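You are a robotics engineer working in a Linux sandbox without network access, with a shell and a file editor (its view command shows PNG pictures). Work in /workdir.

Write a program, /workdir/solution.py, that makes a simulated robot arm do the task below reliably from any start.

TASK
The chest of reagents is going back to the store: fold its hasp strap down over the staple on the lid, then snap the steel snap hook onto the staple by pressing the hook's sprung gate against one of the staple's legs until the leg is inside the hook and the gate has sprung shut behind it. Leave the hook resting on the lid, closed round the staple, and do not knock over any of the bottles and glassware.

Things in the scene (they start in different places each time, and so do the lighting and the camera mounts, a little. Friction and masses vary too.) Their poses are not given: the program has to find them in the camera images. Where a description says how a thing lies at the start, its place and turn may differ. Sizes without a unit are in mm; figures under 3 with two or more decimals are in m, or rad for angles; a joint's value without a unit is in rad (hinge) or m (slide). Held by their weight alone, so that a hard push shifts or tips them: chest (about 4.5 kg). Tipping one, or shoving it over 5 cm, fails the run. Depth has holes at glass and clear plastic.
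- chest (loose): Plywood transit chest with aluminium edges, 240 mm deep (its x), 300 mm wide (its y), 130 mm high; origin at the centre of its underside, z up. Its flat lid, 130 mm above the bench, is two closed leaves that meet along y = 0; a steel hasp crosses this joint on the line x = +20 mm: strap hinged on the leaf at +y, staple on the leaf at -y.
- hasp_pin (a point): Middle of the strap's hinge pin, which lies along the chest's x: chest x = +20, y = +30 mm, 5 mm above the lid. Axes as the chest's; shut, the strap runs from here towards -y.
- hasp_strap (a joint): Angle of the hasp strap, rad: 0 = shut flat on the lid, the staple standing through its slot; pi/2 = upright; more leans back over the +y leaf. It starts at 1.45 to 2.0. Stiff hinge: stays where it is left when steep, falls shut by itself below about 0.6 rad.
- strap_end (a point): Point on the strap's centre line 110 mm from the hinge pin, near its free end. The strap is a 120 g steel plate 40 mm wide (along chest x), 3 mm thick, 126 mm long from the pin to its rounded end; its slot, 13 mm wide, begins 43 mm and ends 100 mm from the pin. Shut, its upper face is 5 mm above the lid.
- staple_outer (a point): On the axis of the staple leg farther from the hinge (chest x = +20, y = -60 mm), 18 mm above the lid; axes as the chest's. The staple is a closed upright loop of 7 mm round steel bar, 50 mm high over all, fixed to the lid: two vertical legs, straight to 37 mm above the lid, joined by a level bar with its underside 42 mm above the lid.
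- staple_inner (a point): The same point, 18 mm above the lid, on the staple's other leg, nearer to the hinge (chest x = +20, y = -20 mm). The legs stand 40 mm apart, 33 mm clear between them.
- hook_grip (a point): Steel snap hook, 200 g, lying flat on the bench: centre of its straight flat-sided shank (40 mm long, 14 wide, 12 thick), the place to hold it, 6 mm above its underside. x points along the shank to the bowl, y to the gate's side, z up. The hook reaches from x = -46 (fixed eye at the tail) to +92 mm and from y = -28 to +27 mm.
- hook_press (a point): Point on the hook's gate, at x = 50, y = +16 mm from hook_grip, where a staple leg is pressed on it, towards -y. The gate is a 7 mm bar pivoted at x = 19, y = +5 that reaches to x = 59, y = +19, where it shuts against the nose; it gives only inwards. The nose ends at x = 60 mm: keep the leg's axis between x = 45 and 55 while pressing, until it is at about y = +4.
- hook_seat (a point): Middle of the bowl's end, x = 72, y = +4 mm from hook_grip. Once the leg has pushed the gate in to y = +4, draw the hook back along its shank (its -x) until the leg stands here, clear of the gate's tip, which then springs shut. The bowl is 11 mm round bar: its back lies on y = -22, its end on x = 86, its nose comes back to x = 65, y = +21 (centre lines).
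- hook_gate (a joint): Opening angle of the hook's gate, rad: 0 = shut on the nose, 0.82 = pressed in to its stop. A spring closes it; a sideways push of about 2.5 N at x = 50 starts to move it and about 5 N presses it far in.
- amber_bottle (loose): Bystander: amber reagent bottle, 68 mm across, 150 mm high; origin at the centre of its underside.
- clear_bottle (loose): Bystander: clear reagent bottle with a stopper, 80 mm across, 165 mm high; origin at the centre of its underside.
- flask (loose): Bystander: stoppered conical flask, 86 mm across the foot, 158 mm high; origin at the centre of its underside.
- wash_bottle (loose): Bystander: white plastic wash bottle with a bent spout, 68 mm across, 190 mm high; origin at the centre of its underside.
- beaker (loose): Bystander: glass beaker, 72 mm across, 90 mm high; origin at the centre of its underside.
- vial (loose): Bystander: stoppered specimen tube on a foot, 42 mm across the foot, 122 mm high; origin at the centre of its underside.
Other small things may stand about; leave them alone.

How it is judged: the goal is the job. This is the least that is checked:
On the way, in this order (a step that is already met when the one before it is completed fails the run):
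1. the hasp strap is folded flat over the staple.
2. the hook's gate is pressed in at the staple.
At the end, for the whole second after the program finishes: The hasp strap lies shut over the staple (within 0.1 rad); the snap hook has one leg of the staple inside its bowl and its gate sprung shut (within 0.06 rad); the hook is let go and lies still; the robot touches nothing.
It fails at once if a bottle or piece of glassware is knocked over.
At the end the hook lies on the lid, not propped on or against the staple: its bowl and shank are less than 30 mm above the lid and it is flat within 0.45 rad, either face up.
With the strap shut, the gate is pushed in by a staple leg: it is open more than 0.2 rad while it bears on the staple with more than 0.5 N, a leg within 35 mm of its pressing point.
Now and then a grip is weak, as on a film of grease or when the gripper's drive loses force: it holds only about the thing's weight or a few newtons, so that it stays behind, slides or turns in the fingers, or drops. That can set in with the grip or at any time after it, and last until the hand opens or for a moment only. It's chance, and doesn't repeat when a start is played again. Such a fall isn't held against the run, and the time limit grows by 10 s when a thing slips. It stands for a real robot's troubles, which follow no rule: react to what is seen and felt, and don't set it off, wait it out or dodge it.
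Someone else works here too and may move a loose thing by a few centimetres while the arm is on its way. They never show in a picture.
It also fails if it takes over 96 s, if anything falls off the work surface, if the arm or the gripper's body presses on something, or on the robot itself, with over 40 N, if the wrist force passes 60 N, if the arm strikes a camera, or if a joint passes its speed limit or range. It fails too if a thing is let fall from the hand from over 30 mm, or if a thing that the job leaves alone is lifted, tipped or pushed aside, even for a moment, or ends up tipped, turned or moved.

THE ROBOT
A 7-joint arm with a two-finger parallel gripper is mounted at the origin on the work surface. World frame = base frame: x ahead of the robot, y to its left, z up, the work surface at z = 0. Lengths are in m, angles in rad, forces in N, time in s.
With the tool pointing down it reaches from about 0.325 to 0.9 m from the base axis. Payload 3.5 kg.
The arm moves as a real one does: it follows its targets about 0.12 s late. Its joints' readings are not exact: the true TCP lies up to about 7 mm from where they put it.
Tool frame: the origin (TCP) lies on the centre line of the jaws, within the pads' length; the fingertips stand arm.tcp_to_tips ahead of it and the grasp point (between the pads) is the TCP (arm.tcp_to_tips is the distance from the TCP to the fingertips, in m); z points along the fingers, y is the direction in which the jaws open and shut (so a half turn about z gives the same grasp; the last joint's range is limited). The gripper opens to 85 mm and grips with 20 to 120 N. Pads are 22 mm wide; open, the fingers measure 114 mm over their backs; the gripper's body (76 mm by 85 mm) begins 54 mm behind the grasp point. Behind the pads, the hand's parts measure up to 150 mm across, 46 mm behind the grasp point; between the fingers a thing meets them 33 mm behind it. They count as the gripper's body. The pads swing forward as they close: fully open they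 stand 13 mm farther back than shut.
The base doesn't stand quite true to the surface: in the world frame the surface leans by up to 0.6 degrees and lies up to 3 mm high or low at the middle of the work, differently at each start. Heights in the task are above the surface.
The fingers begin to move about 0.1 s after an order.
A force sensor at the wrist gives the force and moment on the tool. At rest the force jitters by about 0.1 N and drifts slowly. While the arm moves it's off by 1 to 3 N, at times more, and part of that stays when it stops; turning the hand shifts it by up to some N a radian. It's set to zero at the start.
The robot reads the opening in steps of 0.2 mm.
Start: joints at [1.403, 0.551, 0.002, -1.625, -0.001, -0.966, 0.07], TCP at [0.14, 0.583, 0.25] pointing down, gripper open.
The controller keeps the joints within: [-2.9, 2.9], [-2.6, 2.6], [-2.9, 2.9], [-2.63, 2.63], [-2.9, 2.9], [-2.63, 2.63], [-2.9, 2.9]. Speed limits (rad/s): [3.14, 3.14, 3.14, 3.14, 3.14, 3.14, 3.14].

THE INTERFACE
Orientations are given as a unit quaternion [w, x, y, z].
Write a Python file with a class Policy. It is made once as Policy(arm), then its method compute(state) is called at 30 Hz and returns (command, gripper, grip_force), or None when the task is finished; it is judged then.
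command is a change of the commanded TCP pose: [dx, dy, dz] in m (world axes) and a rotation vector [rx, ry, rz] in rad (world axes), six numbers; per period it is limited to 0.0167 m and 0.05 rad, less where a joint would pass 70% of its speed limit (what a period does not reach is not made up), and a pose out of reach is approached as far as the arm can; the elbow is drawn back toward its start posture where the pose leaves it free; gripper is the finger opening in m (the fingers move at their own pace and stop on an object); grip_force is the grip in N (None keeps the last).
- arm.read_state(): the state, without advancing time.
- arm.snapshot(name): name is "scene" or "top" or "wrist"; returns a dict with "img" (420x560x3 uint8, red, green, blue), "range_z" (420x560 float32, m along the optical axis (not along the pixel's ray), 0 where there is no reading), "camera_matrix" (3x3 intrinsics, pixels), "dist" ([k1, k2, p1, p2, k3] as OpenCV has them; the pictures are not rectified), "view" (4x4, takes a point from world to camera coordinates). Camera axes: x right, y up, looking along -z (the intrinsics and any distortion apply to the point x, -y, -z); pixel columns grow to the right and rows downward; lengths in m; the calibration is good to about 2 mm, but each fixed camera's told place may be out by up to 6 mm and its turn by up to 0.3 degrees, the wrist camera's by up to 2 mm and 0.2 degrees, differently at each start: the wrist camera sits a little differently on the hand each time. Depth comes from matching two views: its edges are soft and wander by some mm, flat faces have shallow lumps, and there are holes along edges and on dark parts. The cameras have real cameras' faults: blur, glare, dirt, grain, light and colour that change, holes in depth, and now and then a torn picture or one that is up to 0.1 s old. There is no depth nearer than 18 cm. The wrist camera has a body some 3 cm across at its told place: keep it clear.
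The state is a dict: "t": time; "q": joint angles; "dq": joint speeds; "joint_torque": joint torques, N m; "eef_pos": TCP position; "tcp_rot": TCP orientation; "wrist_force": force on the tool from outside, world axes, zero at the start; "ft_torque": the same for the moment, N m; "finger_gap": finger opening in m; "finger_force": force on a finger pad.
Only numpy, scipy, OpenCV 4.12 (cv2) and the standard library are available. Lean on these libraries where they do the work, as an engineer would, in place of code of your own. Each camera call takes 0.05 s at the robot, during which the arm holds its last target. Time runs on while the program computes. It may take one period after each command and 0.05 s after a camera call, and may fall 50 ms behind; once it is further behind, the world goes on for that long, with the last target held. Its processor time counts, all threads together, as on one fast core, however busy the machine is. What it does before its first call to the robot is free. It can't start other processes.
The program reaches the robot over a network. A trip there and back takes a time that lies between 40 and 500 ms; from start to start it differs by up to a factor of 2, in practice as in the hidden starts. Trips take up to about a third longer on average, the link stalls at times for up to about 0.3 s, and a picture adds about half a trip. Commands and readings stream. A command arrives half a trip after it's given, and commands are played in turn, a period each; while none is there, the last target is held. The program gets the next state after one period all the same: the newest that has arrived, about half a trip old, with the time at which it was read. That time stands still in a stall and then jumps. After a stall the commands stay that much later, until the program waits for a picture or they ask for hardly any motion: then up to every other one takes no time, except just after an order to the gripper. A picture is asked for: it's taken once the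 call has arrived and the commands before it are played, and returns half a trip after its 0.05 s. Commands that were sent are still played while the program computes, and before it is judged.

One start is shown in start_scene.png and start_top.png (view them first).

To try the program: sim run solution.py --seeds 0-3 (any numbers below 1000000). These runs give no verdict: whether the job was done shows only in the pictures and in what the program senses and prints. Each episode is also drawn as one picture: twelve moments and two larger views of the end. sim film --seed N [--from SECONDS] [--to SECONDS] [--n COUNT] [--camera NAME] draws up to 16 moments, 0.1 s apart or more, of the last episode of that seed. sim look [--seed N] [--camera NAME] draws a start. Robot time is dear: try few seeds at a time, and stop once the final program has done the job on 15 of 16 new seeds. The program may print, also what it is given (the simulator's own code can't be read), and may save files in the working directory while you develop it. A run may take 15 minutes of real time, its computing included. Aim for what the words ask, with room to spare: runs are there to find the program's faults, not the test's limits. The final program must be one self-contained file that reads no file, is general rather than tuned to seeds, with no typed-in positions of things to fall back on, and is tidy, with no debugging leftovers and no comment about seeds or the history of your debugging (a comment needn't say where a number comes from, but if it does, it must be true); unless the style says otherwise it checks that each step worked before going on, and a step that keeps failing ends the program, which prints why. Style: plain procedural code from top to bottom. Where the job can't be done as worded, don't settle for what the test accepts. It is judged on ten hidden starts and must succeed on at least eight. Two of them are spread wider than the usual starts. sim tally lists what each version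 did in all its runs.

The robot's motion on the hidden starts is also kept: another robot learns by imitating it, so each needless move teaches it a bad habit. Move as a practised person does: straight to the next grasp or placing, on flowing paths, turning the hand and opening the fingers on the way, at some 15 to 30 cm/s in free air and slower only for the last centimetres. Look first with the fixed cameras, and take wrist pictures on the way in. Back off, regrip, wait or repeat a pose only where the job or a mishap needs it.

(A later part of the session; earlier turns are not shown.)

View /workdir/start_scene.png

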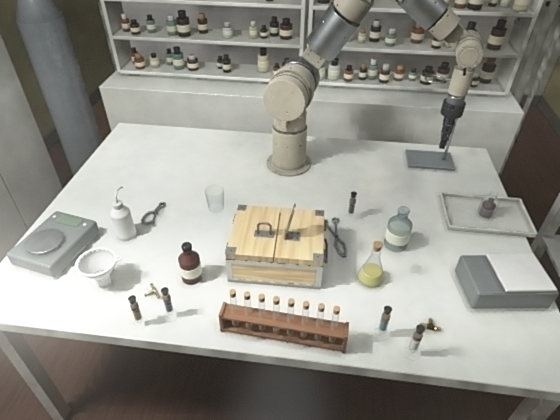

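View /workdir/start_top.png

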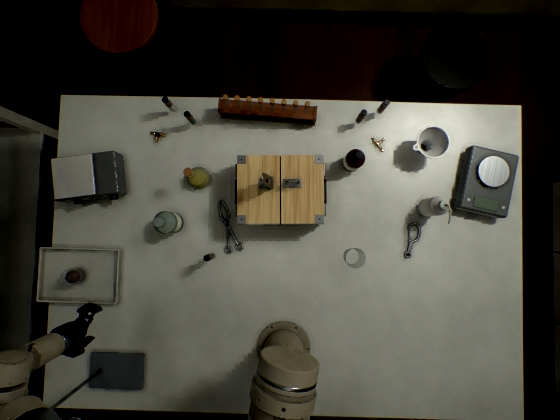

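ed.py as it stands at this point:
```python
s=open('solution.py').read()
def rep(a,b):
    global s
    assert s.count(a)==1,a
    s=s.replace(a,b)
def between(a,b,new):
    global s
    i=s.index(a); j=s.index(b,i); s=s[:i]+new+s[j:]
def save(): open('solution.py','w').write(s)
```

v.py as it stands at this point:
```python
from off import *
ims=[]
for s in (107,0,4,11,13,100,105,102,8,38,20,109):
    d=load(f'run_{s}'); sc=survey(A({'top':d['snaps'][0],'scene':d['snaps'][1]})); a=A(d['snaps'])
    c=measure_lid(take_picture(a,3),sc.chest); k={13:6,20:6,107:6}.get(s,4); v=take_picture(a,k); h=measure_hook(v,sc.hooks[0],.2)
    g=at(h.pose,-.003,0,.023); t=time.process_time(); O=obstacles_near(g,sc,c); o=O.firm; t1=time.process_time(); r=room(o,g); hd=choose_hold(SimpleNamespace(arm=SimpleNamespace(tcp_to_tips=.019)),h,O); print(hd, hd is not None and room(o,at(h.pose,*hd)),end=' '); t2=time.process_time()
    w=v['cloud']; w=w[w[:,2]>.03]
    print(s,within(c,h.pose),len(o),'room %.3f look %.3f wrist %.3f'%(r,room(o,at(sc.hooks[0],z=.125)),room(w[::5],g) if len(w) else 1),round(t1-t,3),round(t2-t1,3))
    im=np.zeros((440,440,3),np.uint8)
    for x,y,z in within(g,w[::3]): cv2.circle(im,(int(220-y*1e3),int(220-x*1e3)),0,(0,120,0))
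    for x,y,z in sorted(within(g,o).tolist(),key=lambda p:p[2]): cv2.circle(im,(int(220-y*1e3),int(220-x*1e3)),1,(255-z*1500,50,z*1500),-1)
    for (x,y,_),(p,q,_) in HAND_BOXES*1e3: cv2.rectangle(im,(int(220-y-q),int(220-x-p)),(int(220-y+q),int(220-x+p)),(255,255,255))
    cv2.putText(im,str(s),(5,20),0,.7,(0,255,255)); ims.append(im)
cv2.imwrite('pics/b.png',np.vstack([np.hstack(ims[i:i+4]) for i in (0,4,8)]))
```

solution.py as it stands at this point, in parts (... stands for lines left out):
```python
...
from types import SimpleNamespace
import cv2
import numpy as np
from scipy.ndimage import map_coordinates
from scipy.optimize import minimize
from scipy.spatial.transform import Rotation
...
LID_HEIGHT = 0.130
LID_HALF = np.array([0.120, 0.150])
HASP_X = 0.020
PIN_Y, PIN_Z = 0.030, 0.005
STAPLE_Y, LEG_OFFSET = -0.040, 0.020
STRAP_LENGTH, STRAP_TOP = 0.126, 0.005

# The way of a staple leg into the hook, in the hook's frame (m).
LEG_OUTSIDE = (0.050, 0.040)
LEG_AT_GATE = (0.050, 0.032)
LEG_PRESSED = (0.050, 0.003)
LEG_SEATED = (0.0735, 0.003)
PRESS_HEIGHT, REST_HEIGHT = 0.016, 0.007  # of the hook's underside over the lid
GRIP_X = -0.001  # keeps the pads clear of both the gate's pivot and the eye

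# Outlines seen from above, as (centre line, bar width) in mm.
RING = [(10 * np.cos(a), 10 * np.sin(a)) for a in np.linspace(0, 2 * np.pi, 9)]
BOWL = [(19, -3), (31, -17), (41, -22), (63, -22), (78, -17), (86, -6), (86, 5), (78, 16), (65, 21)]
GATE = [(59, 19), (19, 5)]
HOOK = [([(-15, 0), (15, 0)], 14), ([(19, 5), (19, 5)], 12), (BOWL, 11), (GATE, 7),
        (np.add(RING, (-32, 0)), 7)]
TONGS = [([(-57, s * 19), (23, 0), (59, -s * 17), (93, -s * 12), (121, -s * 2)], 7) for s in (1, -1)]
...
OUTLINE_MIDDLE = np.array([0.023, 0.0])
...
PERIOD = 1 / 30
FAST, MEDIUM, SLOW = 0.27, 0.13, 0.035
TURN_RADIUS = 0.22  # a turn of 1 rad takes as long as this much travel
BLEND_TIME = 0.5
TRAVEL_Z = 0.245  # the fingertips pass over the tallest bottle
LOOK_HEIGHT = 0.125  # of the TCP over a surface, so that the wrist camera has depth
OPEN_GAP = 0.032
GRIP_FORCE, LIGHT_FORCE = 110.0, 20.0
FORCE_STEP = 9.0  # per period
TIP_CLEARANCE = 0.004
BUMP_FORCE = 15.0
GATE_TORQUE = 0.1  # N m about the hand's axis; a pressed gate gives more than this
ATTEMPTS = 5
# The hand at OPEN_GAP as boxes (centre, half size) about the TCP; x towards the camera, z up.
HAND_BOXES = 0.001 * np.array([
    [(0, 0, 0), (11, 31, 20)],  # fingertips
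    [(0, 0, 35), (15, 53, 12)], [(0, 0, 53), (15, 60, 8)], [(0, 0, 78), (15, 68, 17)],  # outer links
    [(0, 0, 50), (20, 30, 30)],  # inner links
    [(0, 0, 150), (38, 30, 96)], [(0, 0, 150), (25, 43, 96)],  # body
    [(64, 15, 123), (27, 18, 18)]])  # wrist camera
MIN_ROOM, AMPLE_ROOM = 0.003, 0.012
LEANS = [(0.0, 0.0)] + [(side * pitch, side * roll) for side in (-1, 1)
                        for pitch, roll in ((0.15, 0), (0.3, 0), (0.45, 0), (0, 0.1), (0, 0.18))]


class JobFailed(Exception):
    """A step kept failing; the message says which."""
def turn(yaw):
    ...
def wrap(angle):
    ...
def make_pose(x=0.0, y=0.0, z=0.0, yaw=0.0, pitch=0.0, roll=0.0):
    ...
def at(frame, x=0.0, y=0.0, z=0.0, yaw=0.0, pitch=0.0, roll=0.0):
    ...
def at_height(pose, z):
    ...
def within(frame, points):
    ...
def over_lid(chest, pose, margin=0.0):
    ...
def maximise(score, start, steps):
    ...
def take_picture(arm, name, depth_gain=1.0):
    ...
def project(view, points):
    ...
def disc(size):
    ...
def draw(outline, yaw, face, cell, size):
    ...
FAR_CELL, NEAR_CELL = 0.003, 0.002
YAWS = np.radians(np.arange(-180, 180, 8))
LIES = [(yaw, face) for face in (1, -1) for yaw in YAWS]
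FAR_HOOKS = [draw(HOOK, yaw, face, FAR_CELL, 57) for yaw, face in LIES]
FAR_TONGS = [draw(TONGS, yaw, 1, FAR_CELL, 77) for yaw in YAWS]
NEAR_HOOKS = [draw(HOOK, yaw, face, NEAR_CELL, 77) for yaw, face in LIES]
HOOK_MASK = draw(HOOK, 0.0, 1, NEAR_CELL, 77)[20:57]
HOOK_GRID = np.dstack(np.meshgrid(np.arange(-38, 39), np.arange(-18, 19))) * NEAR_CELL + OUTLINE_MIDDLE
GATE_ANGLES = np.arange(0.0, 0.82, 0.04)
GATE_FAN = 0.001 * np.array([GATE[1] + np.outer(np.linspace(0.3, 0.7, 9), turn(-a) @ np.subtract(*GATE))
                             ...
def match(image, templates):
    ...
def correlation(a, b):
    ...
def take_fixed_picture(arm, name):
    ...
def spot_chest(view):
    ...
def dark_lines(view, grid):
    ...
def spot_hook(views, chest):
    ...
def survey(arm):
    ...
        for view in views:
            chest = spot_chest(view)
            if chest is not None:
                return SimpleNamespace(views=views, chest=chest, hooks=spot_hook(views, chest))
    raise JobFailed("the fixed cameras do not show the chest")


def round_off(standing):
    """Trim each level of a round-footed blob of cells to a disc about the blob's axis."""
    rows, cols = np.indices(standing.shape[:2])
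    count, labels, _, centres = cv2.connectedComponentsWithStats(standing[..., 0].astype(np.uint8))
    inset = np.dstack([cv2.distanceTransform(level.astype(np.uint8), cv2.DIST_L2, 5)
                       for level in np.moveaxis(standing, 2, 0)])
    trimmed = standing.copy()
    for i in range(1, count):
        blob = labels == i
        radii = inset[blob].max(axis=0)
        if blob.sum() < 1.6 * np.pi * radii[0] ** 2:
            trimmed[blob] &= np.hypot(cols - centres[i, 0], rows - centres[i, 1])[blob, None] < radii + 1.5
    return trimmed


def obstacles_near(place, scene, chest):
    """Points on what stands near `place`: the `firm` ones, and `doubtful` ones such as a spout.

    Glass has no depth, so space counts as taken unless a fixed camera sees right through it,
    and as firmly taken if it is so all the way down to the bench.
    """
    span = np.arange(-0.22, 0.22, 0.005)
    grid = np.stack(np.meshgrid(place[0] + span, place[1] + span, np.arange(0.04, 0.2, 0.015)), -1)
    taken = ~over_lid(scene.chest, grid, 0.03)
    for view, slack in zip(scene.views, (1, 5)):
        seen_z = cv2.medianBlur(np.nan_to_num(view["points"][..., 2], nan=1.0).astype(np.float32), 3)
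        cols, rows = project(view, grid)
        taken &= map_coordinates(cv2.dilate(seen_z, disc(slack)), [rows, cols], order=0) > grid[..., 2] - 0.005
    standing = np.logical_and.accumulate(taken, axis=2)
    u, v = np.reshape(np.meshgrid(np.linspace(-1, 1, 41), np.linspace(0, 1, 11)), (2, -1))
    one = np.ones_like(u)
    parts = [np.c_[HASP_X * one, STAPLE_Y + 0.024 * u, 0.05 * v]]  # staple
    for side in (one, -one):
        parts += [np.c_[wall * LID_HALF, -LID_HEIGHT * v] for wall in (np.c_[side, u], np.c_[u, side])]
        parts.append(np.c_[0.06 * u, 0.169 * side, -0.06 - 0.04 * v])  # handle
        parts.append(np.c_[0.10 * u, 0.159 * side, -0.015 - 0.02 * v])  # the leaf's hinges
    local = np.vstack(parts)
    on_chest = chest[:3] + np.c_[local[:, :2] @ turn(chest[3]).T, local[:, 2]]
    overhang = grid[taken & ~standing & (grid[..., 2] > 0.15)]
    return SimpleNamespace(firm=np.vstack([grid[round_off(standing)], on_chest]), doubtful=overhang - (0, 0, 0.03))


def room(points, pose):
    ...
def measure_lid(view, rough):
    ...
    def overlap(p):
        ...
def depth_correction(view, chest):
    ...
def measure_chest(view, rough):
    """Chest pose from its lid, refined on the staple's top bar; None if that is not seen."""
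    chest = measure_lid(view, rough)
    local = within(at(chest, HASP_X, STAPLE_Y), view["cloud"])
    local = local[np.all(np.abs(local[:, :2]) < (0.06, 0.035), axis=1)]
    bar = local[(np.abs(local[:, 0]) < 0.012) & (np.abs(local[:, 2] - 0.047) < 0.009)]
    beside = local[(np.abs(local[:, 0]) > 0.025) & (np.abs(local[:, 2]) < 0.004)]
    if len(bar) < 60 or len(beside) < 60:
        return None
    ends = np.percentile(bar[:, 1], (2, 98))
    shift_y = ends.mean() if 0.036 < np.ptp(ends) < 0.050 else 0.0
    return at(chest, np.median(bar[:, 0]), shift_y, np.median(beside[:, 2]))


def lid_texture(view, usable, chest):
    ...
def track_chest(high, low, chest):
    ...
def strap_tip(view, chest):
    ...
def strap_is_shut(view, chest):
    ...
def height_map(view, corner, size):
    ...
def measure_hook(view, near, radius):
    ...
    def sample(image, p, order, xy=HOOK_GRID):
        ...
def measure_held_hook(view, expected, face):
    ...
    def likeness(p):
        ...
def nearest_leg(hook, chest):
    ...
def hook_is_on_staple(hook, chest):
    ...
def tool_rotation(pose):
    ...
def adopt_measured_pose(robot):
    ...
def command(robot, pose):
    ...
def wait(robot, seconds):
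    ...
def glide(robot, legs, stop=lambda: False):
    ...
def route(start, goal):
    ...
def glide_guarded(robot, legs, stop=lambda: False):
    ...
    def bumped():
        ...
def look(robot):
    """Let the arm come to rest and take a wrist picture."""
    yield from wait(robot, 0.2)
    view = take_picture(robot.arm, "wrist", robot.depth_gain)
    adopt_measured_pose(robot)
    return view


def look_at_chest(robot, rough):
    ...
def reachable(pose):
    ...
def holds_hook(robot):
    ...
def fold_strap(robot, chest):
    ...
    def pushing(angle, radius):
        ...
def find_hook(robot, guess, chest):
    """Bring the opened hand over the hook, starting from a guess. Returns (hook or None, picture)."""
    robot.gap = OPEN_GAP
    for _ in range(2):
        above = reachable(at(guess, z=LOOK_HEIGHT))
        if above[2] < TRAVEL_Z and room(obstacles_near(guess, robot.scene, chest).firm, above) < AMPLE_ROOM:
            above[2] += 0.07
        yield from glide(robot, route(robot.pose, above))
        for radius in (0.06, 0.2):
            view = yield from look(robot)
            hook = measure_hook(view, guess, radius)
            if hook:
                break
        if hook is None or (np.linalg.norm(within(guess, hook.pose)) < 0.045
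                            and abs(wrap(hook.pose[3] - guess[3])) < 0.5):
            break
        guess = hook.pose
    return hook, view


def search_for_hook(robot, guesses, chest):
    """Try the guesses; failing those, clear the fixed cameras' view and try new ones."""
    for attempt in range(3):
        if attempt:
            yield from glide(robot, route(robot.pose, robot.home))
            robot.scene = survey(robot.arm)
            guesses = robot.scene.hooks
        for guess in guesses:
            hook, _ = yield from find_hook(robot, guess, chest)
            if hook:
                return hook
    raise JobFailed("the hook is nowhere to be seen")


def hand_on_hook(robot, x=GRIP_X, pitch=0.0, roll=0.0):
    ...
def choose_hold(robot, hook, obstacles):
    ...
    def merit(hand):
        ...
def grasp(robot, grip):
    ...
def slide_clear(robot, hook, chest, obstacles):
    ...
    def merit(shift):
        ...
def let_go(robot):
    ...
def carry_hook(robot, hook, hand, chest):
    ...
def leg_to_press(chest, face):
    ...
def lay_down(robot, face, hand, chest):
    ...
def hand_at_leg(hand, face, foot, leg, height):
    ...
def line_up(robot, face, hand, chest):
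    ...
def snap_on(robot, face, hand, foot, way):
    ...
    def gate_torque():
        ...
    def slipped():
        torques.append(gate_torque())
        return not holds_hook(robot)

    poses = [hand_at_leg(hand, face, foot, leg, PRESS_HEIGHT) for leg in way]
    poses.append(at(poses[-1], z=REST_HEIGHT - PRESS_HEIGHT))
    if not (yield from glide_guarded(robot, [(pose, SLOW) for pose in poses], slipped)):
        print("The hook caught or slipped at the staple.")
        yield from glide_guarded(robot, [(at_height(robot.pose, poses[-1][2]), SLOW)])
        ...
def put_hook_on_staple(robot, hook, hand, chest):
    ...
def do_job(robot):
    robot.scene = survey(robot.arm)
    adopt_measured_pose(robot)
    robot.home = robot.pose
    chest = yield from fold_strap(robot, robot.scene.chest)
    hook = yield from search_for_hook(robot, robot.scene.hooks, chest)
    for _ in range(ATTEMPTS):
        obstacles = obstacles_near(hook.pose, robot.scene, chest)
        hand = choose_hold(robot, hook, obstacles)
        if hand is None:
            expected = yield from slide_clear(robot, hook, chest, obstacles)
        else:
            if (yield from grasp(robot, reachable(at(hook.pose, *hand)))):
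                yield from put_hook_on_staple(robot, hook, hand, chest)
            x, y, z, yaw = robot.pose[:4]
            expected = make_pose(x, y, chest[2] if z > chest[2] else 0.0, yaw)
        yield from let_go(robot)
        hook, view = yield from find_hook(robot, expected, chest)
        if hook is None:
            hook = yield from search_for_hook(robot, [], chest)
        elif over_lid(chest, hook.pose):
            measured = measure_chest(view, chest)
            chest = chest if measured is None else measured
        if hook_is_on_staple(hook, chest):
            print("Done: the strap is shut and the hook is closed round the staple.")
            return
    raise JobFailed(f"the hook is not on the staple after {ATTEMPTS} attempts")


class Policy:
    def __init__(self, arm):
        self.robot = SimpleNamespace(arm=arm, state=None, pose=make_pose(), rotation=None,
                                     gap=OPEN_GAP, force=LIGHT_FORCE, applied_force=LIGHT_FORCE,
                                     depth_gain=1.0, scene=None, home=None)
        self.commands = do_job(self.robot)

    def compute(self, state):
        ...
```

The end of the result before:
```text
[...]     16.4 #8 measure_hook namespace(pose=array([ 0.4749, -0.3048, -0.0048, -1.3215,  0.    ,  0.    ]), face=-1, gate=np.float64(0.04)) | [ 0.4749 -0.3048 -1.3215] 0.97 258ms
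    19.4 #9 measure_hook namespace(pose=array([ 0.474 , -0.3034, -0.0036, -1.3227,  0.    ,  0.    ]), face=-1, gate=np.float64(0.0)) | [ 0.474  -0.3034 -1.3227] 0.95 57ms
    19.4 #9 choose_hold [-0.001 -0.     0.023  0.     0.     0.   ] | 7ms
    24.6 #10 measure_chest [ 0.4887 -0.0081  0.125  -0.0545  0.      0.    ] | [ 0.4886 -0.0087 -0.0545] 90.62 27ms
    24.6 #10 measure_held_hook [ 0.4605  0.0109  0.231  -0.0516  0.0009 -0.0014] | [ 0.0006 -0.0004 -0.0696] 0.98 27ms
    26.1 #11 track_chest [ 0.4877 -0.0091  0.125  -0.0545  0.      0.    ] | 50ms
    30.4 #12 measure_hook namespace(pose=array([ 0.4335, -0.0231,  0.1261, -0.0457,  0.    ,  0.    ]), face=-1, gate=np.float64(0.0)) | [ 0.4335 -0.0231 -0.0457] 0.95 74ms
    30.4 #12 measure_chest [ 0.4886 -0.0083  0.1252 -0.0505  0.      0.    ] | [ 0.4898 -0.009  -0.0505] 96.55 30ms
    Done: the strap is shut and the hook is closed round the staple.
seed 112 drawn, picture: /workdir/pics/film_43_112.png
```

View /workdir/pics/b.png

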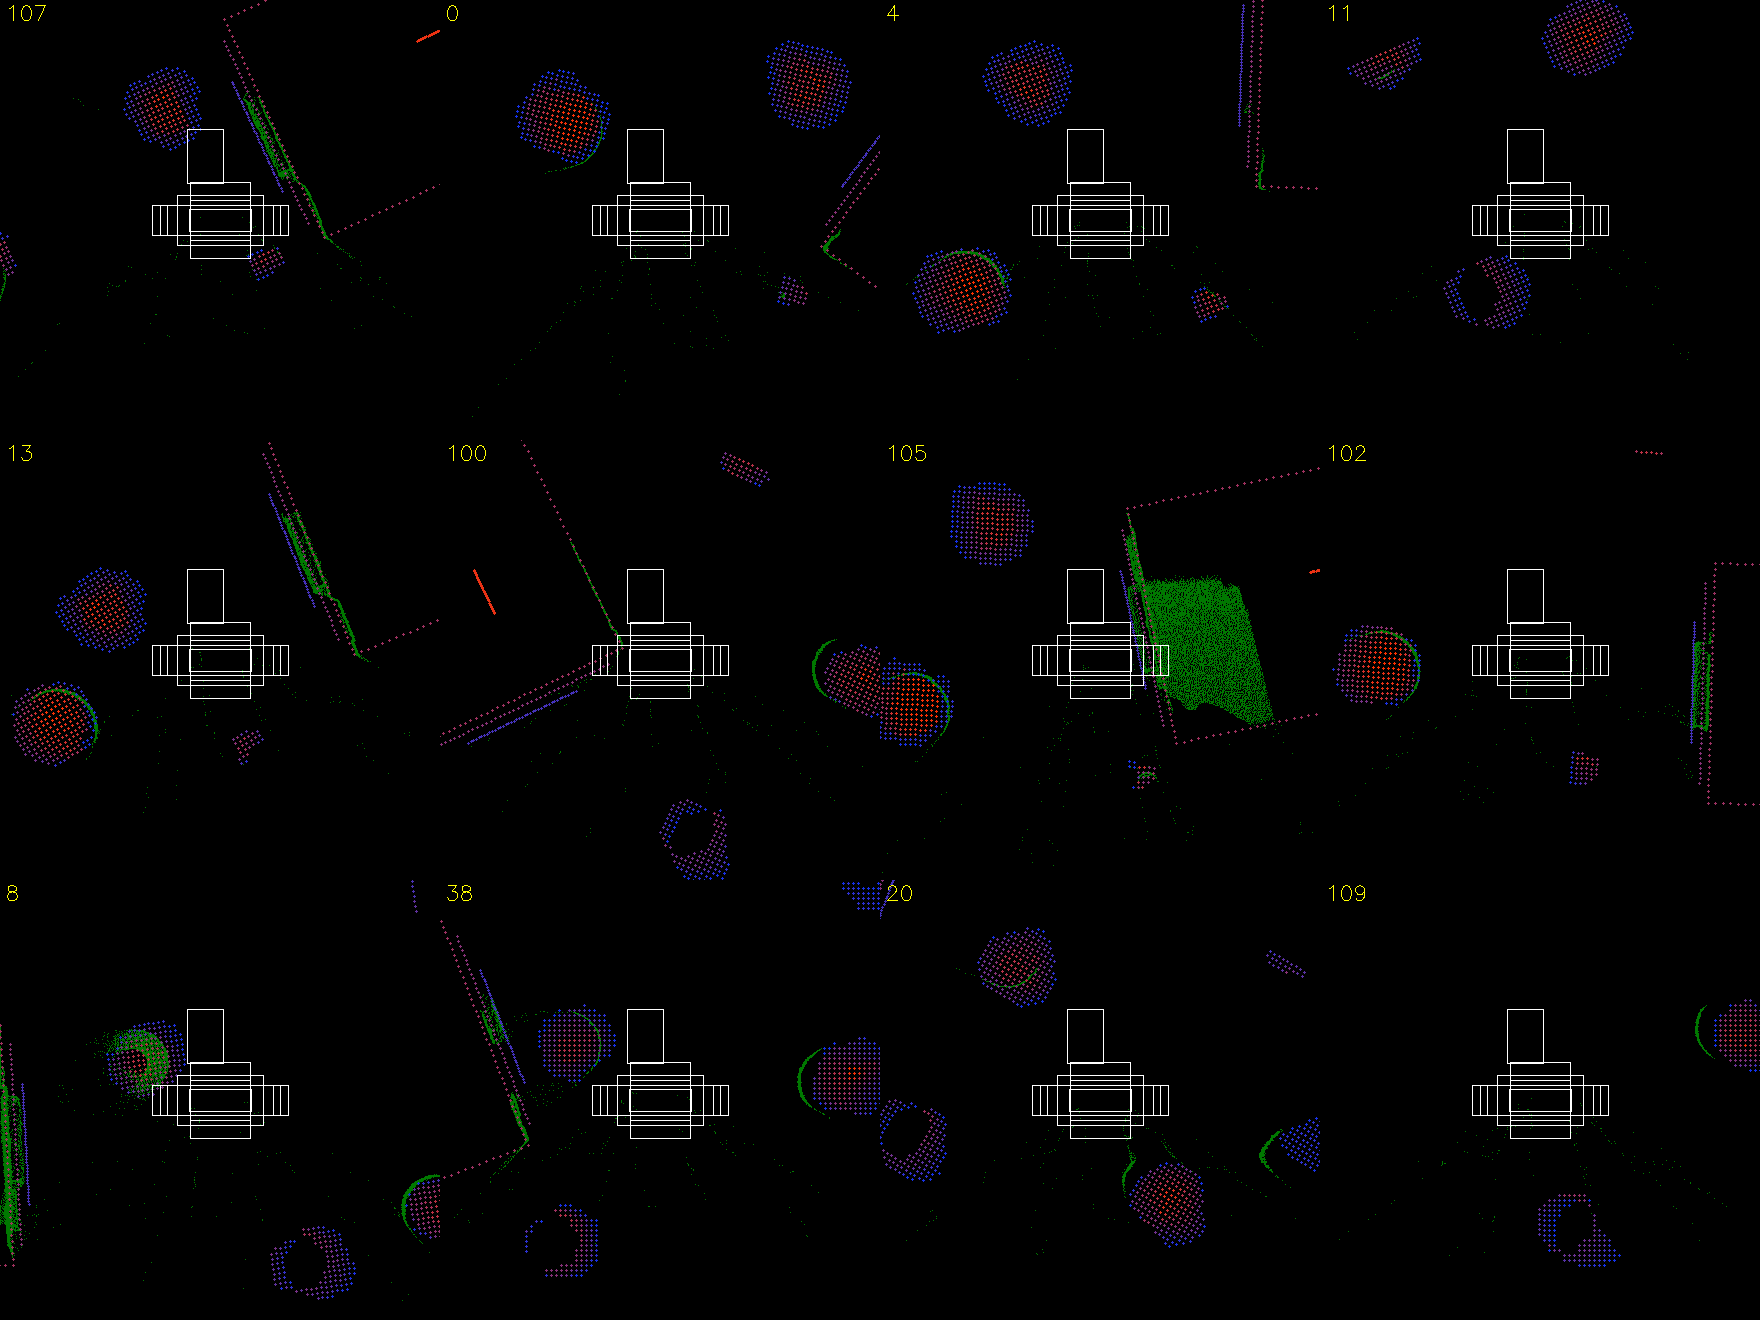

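```bash
cd /workdir; python3 - <<'E'
from ed import *
rep("0.016, 0.007","0.016, 0.009")
rep("MIN_ROOM, AMPLE_ROOM = 0.003","MIN_ROOM, AMPLE_ROOM = 0.002")
rep("poses[-1][2]), SLOW)])","poses[-1][2]), SLOW / 2)], slipped)")
rep('''    ends = np.percentile(bar[:, 1], (2, 98))
    shift_y = ends.mean() if 0.036 < np.ptp(ends) < 0.050 else 0.0
''','')
rep("shift_y, np","0.0, np")
rep("def obstacles_near(place, scene, chest):","def obstacles_near(place, scene, chest, wrist):")
rep("bench.\n    \"\"\"\n    span","bench. The `wrist` picture adds what it shows.\n    \"\"\"\n    span")
rep("    return SimpleNamespace(firm=np.vstack([grid[round_off(standing)], on_chest]), doubtful=overhang - (0, 0, 0.03))",
'''    sound = cv2.erode(cv2.medianBlur((wrist["range_z"] > 0).astype(np.uint8), 5), disc(13)) > 0
    sides = wrist["points"][::4, ::4][sound[::4, ::4]]
    sides = sides[(sides[:, 2] > 0.04) & ~over_lid(chest, sides, 0.03)]
    return SimpleNamespace(firm=np.vstack([grid[round_off(standing)], sides, chest_points(chest)]),
                           doubtful=overhang - (0, 0, 0.03))''')
import ed
i=ed.s.index("    u, v = np.reshape"); j=ed.s.index("    overhang = ")
body=ed.s[i:j]; ed.s=ed.s[:i]+ed.s[j:]
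rep("def round_off",'''# ------------------------------------------------------ room for the hand

def chest_points(chest):
    """Points on the chest's walls and on what stands out from it."""
'''+body.replace("on_chest = ","return ")+"\n\ndef round_off")
rep('''    view = take_picture(robot.arm, "wrist", robot.depth_gain)
    adopt_measured_pose(robot)
    return view''','''    robot.view = take_picture(robot.arm, "wrist", robot.depth_gain)
    adopt_measured_pose(robot)
    return robot.view''')
rep("        if above[2] < TRAVEL_Z and room(obstacles_near(guess, robot.scene, chest).firm, above) < AMPLE_ROOM:\n            above[2] += 0.07",
"        if not over_lid(chest, guess) and above[2] < TRAVEL_Z:\n            if room(obstacles_near(guess, robot.scene, chest, robot.view).firm, above) < AMPLE_ROOM:\n                above[2] += 0.07".replace("not over_lid(chest, guess) and ",""))
rep("obstacles_near(hook.pose, robot.scene, chest)","obstacles_near(hook.pose, robot.scene, chest, robot.view)")
rep("Returns (hook or None, picture).","Returns the hook, or None.")
rep("    return hook, view","    return hook")
rep("hook, _ = yield","hook = yield"); rep("hook, view = yield","hook = yield"); rep("measured = measure_chest(view","measured = measure_chest(robot.view")
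rep("scene=None,","scene=None, view=None,")
save()
E
sed -i 's/obstacles_near(g,sc,c)/obstacles_near(g,sc,c,v)/' v.py; python3 v.py; awk 'length>115{print FILENAME": "FNR": "length}' solution.py; sed -n '/^# ----.* moving/,$p' solution.py
```

```text
None False 107 [-0.057  0.236 -0.131] 5283 room 0.003 look 0.020 wrist -0.010 0.021 0.018
[-0.001 -0.     0.023  0.     0.     0.   ] 0.02 0 [-0.192  0.298 -0.128] 6942 room 0.020 look 0.020 wrist -0.008 0.019 0.008
[-0.001 -0.     0.023  0.     0.     0.   ] 0.02 4 [-0.156  0.305 -0.13 ] 7118 room 0.020 look 0.020 wrist -0.010 0.018 0.007
[ 0.001 -0.     0.024  0.     0.15   0.   ] 0.02 11 [-0.179 -0.512 -0.129] 6085 room 0.008 look 0.020 wrist -0.014 0.02 0.008
[-0.001 -0.     0.023  0.     0.     0.   ] 0.02 13 [-0.072  0.276 -0.129] 7122 room 0.020 look 0.020 wrist -0.012 0.02 0.013
[-0.009 -0.     0.025  0.    -0.45   0.   ] 0.006689406805011906 100 [ 0.15  -0.174 -0.129] 5879 room -0.011 look 0.015 wrist -0.010 0.02 0.008
None False 105 [-0.019  0.207 -0.13 ] 6811 room -0.013 look 0.012 wrist -0.020 0.02 0.014
[-0.001 -0.     0.023  0.     0.     0.   ] 0.02 102 [ 0.021  0.322 -0.128] 6148 room 0.020 look 0.020 wrist -0.011 0.021 0.006
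[-0.009 -0.     0.025  0.    -0.45   0.   ] 0.01662387228736686 8 [ 0.037 -0.365 -0.13 ] 6786 room -0.003 look 0.017 wrist -0.018 0.02 0.016
[-0.001 -0.     0.023  0.     0.     0.   ] 0.018703337438656473 38 [-0.123 -0.29  -0.128] 6459 room 0.020 look 0.020 wrist -0.014 0.019 0.01
[-0.001 -0.     0.023  0.     0.     0.   ] 0.02 20 [-0.094 -0.438 -0.128] 7152 room 0.020 look 0.020 wrist -0.007 0.018 0.01
[-0.001 -0.     0.023  0.     0.     0.   ] 0.02 109 [-0.095 -0.455 -0.126] 5229 room 0.020 look 0.020 wrist -0.018 0.02 0.004
solution.py: 390: 117
solution.py: 716: 117
# ------------------------------------------------------------------ moving

def tool_rotation(pose):
    return Rotation.from_euler("ZYX", pose[3:] + (0, 0, np.pi))


def adopt_measured_pose(robot):
    """Count further commands from the pose at which the resting arm says it is."""
    robot.state = robot.arm.read_state()
    robot.rotation = Rotation.from_quat(robot.state["tcp_rot"], scalar_first=True)
    angles = robot.rotation.as_euler("ZYX") - (0, 0, np.pi)
    robot.pose = np.r_[robot.state["eef_pos"], robot.pose[3:] + wrap(angles - robot.pose[3:])]


def command(robot, pose):
    rotation = tool_rotation(pose)
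    change = np.r_[pose[:3] - robot.pose[:3], (rotation * robot.rotation.inv()).as_rotvec()]
    robot.pose, robot.rotation = pose, rotation
    robot.applied_force = min(robot.force, robot.applied_force + FORCE_STEP)
    return change, robot.gap, robot.applied_force


def wait(robot, seconds):
    for _ in range(round(seconds / PERIOD)):
        yield command(robot, robot.pose)


def glide(robot, legs, stop=lambda: False):
    """Move through (pose, speed) legs with blended corners. False if `stop()` cut it short."""
    poses = np.array([robot.pose] + [pose for pose, _ in legs])
    lengths = np.linalg.norm(np.diff(poses, axis=0) * np.repeat([1, TURN_RADIUS], 3), axis=1)
    times = np.r_[0, np.cumsum(lengths / [speed for _, speed in legs] + 1e-6)]
    window = np.hanning(round(BLEND_TIME / PERIOD) + 1)[1:-1]
    ticks = np.arange(2 - len(window), np.ceil(times[-1] / PERIOD) + len(window)) * PERIOD
    path = [np.convolve(np.interp(ticks, times, axis), window / window.sum(), "valid") for axis in poses.T]
    for pose in np.transpose(path):
        if stop():
            return False
        yield command(robot, pose)
    return True


def route(start, goal):
    """Legs from `start` to `goal`: up or down if that is all it takes, else over the bottles."""
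    if np.hypot(*(goal - start)[:2]) < 0.03 and abs(goal[3] - start[3]) < 0.3:
        return [(at_height(start, max(start[2], goal[2] - 0.02)), FAST), (goal, FAST)]
    return [(at_height(pose, max(pose[2], TRAVEL_Z)), FAST) for pose in (start, goal)] + [(goal, FAST)]


def glide_guarded(robot, legs, stop=lambda: False):
    """Glide, but on a bump ease back to where the contact began and return False."""
    rest = robot.state["wrist_force"]
    free = robot.state["eef_pos"]

    def bumped():
        nonlocal free
        push = np.linalg.norm(robot.state["wrist_force"] - rest)
        if push < BUMP_FORCE / 2:
            free = robot.state["eef_pos"]
        return push > BUMP_FORCE

    arrived = yield from glide(robot, legs, lambda: bumped() or stop())
    if not arrived and bumped():
        for pose in np.linspace(robot.pose, np.r_[free, robot.pose[3:]], 6)[1:]:
            yield command(robot, pose)
    return arrived


def look(robot):
    """Let the arm come to rest and take a wrist picture."""
    yield from wait(robot, 0.2)
    robot.view = take_picture(robot.arm, "wrist", robot.depth_gain)
    adopt_measured_pose(robot)
    return robot.view


def look_at_chest(robot, rough):
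    for _ in range(3):
        view = yield from look(robot)
        chest = measure_chest(view, rough)
        if chest is not None:
            return view, chest
    raise JobFailed("the wrist camera does not show the lid and its staple")


def reachable(pose):
    """The pose with its yaw kept within the range of the last joint."""
    bearing = np.arctan2(pose[1], pose[0])
    return np.r_[pose[:3], bearing + np.clip(wrap(pose[3] - bearing), -2.75, 2.75), pose[4:]]


def holds_hook(robot):
    return 0.005 < robot.state["finger_gap"] < 0.020


# --------------------------------------------------------------- the steps

def fold_strap(robot, chest):
    """Sweep the strap over with the shut fingers until it falls shut. Returns the chest's pose."""
    tips = robot.arm.tcp_to_tips

    def pushing(angle, radius):
        return at(chest, HASP_X, PIN_Y + 0.007 - radius * np.cos(angle),
                  PIN_Z + 0.002 + radius * np.sin(angle) + tips)

    robot.gap = 0.0
    for attempt in range(3):
        rise = [(at_height(robot.pose, chest[2] + 0.15 + tips), FAST)] if attempt else []
        yield from glide(robot, rise + [(at(chest, 0.0, 0.13, 0.145 + tips), FAST)])
        view = yield from look(robot)
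        chest = measure_lid(view, chest)
        robot.depth_gain *= depth_correction(view, chest)
        if strap_is_shut(view, chest):
            return chest
        y, z = strap_tip(view, chest)
        legs = [(at(chest, HASP_X, max(y + 0.045, 0.10), min(z - 0.02, 0.10) + tips), FAST)]
        legs += [(pushing(angle, 0.108), MEDIUM) for angle in np.linspace(1.05, 0.52, 5)]
        if attempt:
            legs += [(pushing(angle, 0.119), SLOW) for angle in (0.4, 0.2)]
        yield from glide_guarded(robot, legs + [(at(pushing(0.52, 0.108), y=-0.028), MEDIUM)])
        for _ in range(2):
            view = yield from look(robot)
            chest = measure_lid(view, chest)
            if strap_is_shut(view, chest):
                return chest
    raise JobFailed("the strap does not lie shut")


def find_hook(robot, guess, chest):
    """Bring the opened hand over the hook, starting from a guess. Returns the hook, or None."""
    robot.gap = OPEN_GAP
    for _ in range(2):
        above = reachable(at(guess, z=LOOK_HEIGHT))
        if above[2] < TRAVEL_Z:
            if room(obstacles_near(guess, robot.scene, chest, robot.view).firm, above) < AMPLE_ROOM:
                above[2] += 0.07
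        yield from glide(robot, route(robot.pose, above))
        for radius in (0.06, 0.2):
            view = yield from look(robot)
            hook = measure_hook(view, guess, radius)
            if hook:
                break
        if hook is None or (np.linalg.norm(within(guess, hook.pose)) < 0.045
                            and abs(wrap(hook.pose[3] - guess[3])) < 0.5):
            break
        guess = hook.pose
    return hook


def search_for_hook(robot, guesses, chest):
    """Try the guesses; failing those, clear the fixed cameras' view and try new ones."""
    for attempt in range(3):
        if attempt:
            yield from glide(robot, route(robot.pose, robot.home))
            robot.scene = survey(robot.arm)
            guesses = robot.scene.hooks
        for guess in guesses:
            hook = yield from find_hook(robot, guess, chest)
            if hook:
                return hook
    raise JobFailed("the hook is nowhere to be seen")


def hand_on_hook(robot, x=GRIP_X, pitch=0.0, roll=0.0):
    """The hand's pose in the hook's frame when its fingertips, just clear of the bench, are at `x`."""
    tips = robot.arm.tcp_to_tips
    height = TIP_CLEARANCE + tips * np.cos(pitch) + 0.009 * abs(pitch) + 0.016 * abs(roll)
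    over_hook = height - 0.008
    return make_pose(x + over_hook * np.tan(pitch), -over_hook * np.tan(roll), height, 0.0, pitch, roll)


def choose_hold(robot, hook, obstacles):
    """The least leaning hold on the shank that leaves the hand room; None if there is none."""
    def merit(hand):
        grip = reachable(at(hook.pose, *hand))
        space = min(room(obstacles.firm, grip), AMPLE_ROOM)
        if space < MIN_ROOM:
            return -np.inf
        return space + 0.3 * min(room(obstacles.doubtful, grip), 0) - 0.008 * abs(hand[4]) - 0.025 * abs(hand[5])

    hand = max((hand_on_hook(robot, pitch=pitch, roll=roll) for pitch, roll in LEANS), key=merit)
    return hand if np.isfinite(merit(hand)) else None


def grasp(robot, grip):
    """Come down to `grip` and shut the fingers, lightly at first. Returns whether they hold the hook."""
    legs = [(at_height(grip, robot.pose[2] - 0.02), FAST), (at(grip, z=0.055), FAST),
            (at(grip, z=0.014), MEDIUM), (grip, SLOW)]
    if (yield from glide_guarded(robot, legs)):
        robot.gap, robot.force = 0.0, LIGHT_FORCE
        for _ in range(30):
            yield command(robot, robot.pose)
            if holds_hook(robot) and robot.state["finger_force"] > LIGHT_FORCE / 2:
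                robot.force = GRIP_FORCE
                return True
    print("The fingers did not get a firm hold of the hook.")
    return False


def slide_clear(robot, hook, chest, obstacles):
    """Slide a hemmed-in hook, by the end of its bowl, to where its shank is free. Returns its new pose."""
    print("There is no room for the hand at the shank; sliding the hook clear.")
    shank = reachable(at(hook.pose, *hand_on_hook(robot)))
    rim = [at(at(hook.pose, 0.064, yaw=angle), 0.019) for angle in (0, -0.25, 0.25)]
    pinches = [at(at(spot, yaw=side * np.pi / 2), *hand_on_hook(robot, 0.0, pitch))
               for pitch in (0, -0.1, 0.1, -0.2, 0.2, -0.3, 0.3) for spot in rim for side in (1, -1)]
    pinches = [reachable(pose) for pose in pinches if abs(wrap(reachable(pose)[3] - pose[3])) < 0.1]
    pinch = max(pinches, key=lambda pose: min(room(obstacles.firm, pose), AMPLE_ROOM))
    shifts = [make_pose(*turn(angle)[0] * length) for length in (0.025, 0.05) for angle in np.arange(12) * np.pi / 6]

    def merit(shift):
        if over_lid(chest, hook.pose) and not over_lid(chest, at(hook.pose + shift, 0.03), -0.03):
            return -np.inf
        return min(room(obstacles.firm, shank + shift), room(obstacles.firm, pinch + shift), AMPLE_ROOM)

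    shift = max(shifts, key=merit)
    if min(room(obstacles.firm, pinch), merit(shift)) < 0:
        raise JobFailed("the hand cannot get at the hook without striking something")
    robot.gap = OPEN_GAP + 0.004
    yield from glide(robot, route(robot.pose, at_height(pinch, max(robot.pose[2], TRAVEL_Z))))
    if (yield from grasp(robot, pinch)):
        yield from glide_guarded(robot, [(at(pinch, z=0.002), SLOW), (at(pinch + shift, z=0.002), 2 * SLOW)])
    return hook.pose + shift


def let_go(robot):
    robot.gap = OPEN_GAP
    for _ in range(30):
        yield command(robot, robot.pose)
        if robot.state["finger_gap"] > 0.020:
            break


def carry_hook(robot, hook, hand, chest):
    """Lift the hook and bring it above the side of the staple. Returns whether it is still held."""
    lift = at(robot.pose, z=0.015)
    foot, depth = nearest_leg(hook, chest)
    if depth > -0.015:
        away = (at(hook.pose, 0.055) - foot)[:2]
        lift[:2] += 0.015 * away / np.linalg.norm(away)
    height = 0.102 + 0.09 * max(hand[4], 0.0)  # leaning forward lowers the camera
    hover = hand_at_leg(hand, hook.face, leg_to_press(chest, hook.face), LEG_OUTSIDE, height)
    speed = FAST if hand[4] > -0.2 else 0.17  # leaning back straightens the wrist, so the joints turn faster
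    legs = [(lift, MEDIUM)] + [(pose, speed) for pose, _ in route(lift, hover)]
    yield from glide(robot, legs, lambda: not holds_hook(robot))
    return holds_hook(robot)


def leg_to_press(chest, face):
    """Foot of the staple leg that the gate meets when the hook points along the chest's x."""
    return at(chest, HASP_X, STAPLE_Y - face * LEG_OFFSET)


def lay_down(robot, face, hand, chest):
    """Lay a hook that hangs askew on the lid, drawing it backwards so that it tips level."""
    grip = at(at(chest, -0.06, -0.02 * face, 0.004, -face * np.pi / 2), *hand)
    arc = [at(grip, 0.06 * (1 - np.cos(a)), 0.0, 0.1 * np.sin(a)) for a in np.linspace(np.pi / 2, 0, 7)]
    yield from glide(robot, route(robot.pose, arc[0]), lambda: not holds_hook(robot))
    robot.force = LIGHT_FORCE
    yield from glide_guarded(robot, [(pose, 2 * SLOW) for pose in arc[1:]], lambda: not holds_hook(robot))


def hand_at_leg(hand, face, foot, leg, height):
    """Hand pose that puts the leg at `foot` at `leg` in the hook; `hand` is its pose on the hook."""
    return reachable(at(at(foot, -leg[0], -leg[1] * face, height), *hand))


def line_up(robot, face, hand, chest):
    """Lower the held hook beside the leg. Returns the hand's pose on the hook and the leg's foot, or None."""
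    for _ in range(2):
        high, chest = yield from look_at_chest(robot, chest)
        held = measure_held_hook(high, at(robot.pose, *-hand), face)
        if held is not None:
            break
    else:
        print("The hook has shifted in the fingers.")
        return None
    hand = np.r_[within(held, robot.pose), hand[3:]]
    beside = hand_at_leg(hand, face, leg_to_press(chest, face), LEG_OUTSIDE, PRESS_HEIGHT)
    if not (yield from glide_guarded(robot, [(at(beside, z=0.045), FAST), (beside, MEDIUM)])):
        print("The hook bumped on the way down.")
        return None
    latest = chest
    for _ in range(4):  # a chest that has been moved must show twice in the same place
        tracked = track_chest(high, (yield from look(robot)), chest)
        if tracked is not None:
            previous, latest = latest, tracked
            if np.linalg.norm(within(previous, latest)) < 0.003:
                break
    return hand, leg_to_press(latest, face)


def snap_on(robot, face, hand, foot, way):
    """Move the hook so that the leg follows `way` into the bowl, then lower it to the lid."""
    rest = robot.state["ft_torque"]
    torques = [0.0]

    def gate_torque():
        return face * (robot.state["ft_torque"] - rest) @ robot.rotation.apply([0, 0, 1])

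    def slipped():
        torques.append(gate_torque())
        return not holds_hook(robot)

    poses = [hand_at_leg(hand, face, foot, leg, PRESS_HEIGHT) for leg in way]
    poses.append(at(poses[-1], z=REST_HEIGHT - PRESS_HEIGHT))
    if not (yield from glide_guarded(robot, [(pose, SLOW) for pose in poses], slipped)):
        print("The hook caught or slipped at the staple.")
        yield from glide_guarded(robot, [(at_height(robot.pose, poses[-1][2]), SLOW / 2)], slipped)
        return
    yield from wait(robot, 0.15)
    if max(torques) < GATE_TORQUE:
        print("The gate was not felt to open.")
    elif gate_torque() > GATE_TORQUE:
        print("The gate still bears on the leg.")
        yield from glide_guarded(robot, [(at(robot.pose, -0.005), SLOW / 2)])


def put_hook_on_staple(robot, hook, hand, chest):
    """Take the grasped hook to the staple and snap it on; if that goes wrong, lay it down."""
    hand = hand * (1, 0, 1, 1, 1, 0)  # once lifted, the shank lies square between the pads
    foot, depth = nearest_leg(hook, chest)
    if hook.gate > 0.15 and depth > -0.003:
        print("The leg is stuck in the hook's mouth.")
        foot[3] = hook.pose[3]
        yield from snap_on(robot, hook.face, hand, foot, [LEG_SEATED])
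    elif not (yield from carry_hook(robot, hook, hand, chest)):
        print("The hook slipped out of the fingers.")
    elif lined_up := (yield from line_up(robot, hook.face, hand, chest)):
        yield from snap_on(robot, hook.face, *lined_up, [LEG_AT_GATE, LEG_PRESSED, LEG_SEATED])
    else:
        yield from lay_down(robot, hook.face, hand, chest)


def do_job(robot):
    robot.scene = survey(robot.arm)
    adopt_measured_pose(robot)
    robot.home = robot.pose
    chest = yield from fold_strap(robot, robot.scene.chest)
    hook = yield from search_for_hook(robot, robot.scene.hooks, chest)
    for _ in range(ATTEMPTS):
        obstacles = obstacles_near(hook.pose, robot.scene, chest, robot.view)
        hand = choose_hold(robot, hook, obstacles)
        if hand is None:
            expected = yield from slide_clear(robot, hook, chest, obstacles)
        else:
            if (yield from grasp(robot, reachable(at(hook.pose, *hand)))):
                yield from put_hook_on_staple(robot, hook, hand, chest)
            x, y, z, yaw = robot.pose[:4]
            expected = make_pose(x, y, chest[2] if z > chest[2] else 0.0, yaw)
        yield from let_go(robot)
        hook = yield from find_hook(robot, expected, chest)
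        if hook is None:
            hook = yield from search_for_hook(robot, [], chest)
        elif over_lid(chest, hook.pose):
            measured = measure_chest(robot.view, chest)
            chest = chest if measured is None else measured
        if hook_is_on_staple(hook, chest):
            print("Done: the strap is shut and the hook is closed round the staple.")
            return
    raise JobFailed(f"the hook is not on the staple after {ATTEMPTS} attempts")


class Policy:
    def __init__(self, arm):
        self.robot = SimpleNamespace(arm=arm, state=None, pose=make_pose(), rotation=None,
                                     gap=OPEN_GAP, force=LIGHT_FORCE, applied_force=LIGHT_FORCE,
                                     depth_gain=1.0, scene=None, view=None, home=None)
        self.commands = do_job(self.robot)

    def compute(self, state):
        self.robot.state = state
        try:
            return next(self.commands, None)
        except JobFailed as reason:
            print(f"Stopped: {reason}.")
            return None
```

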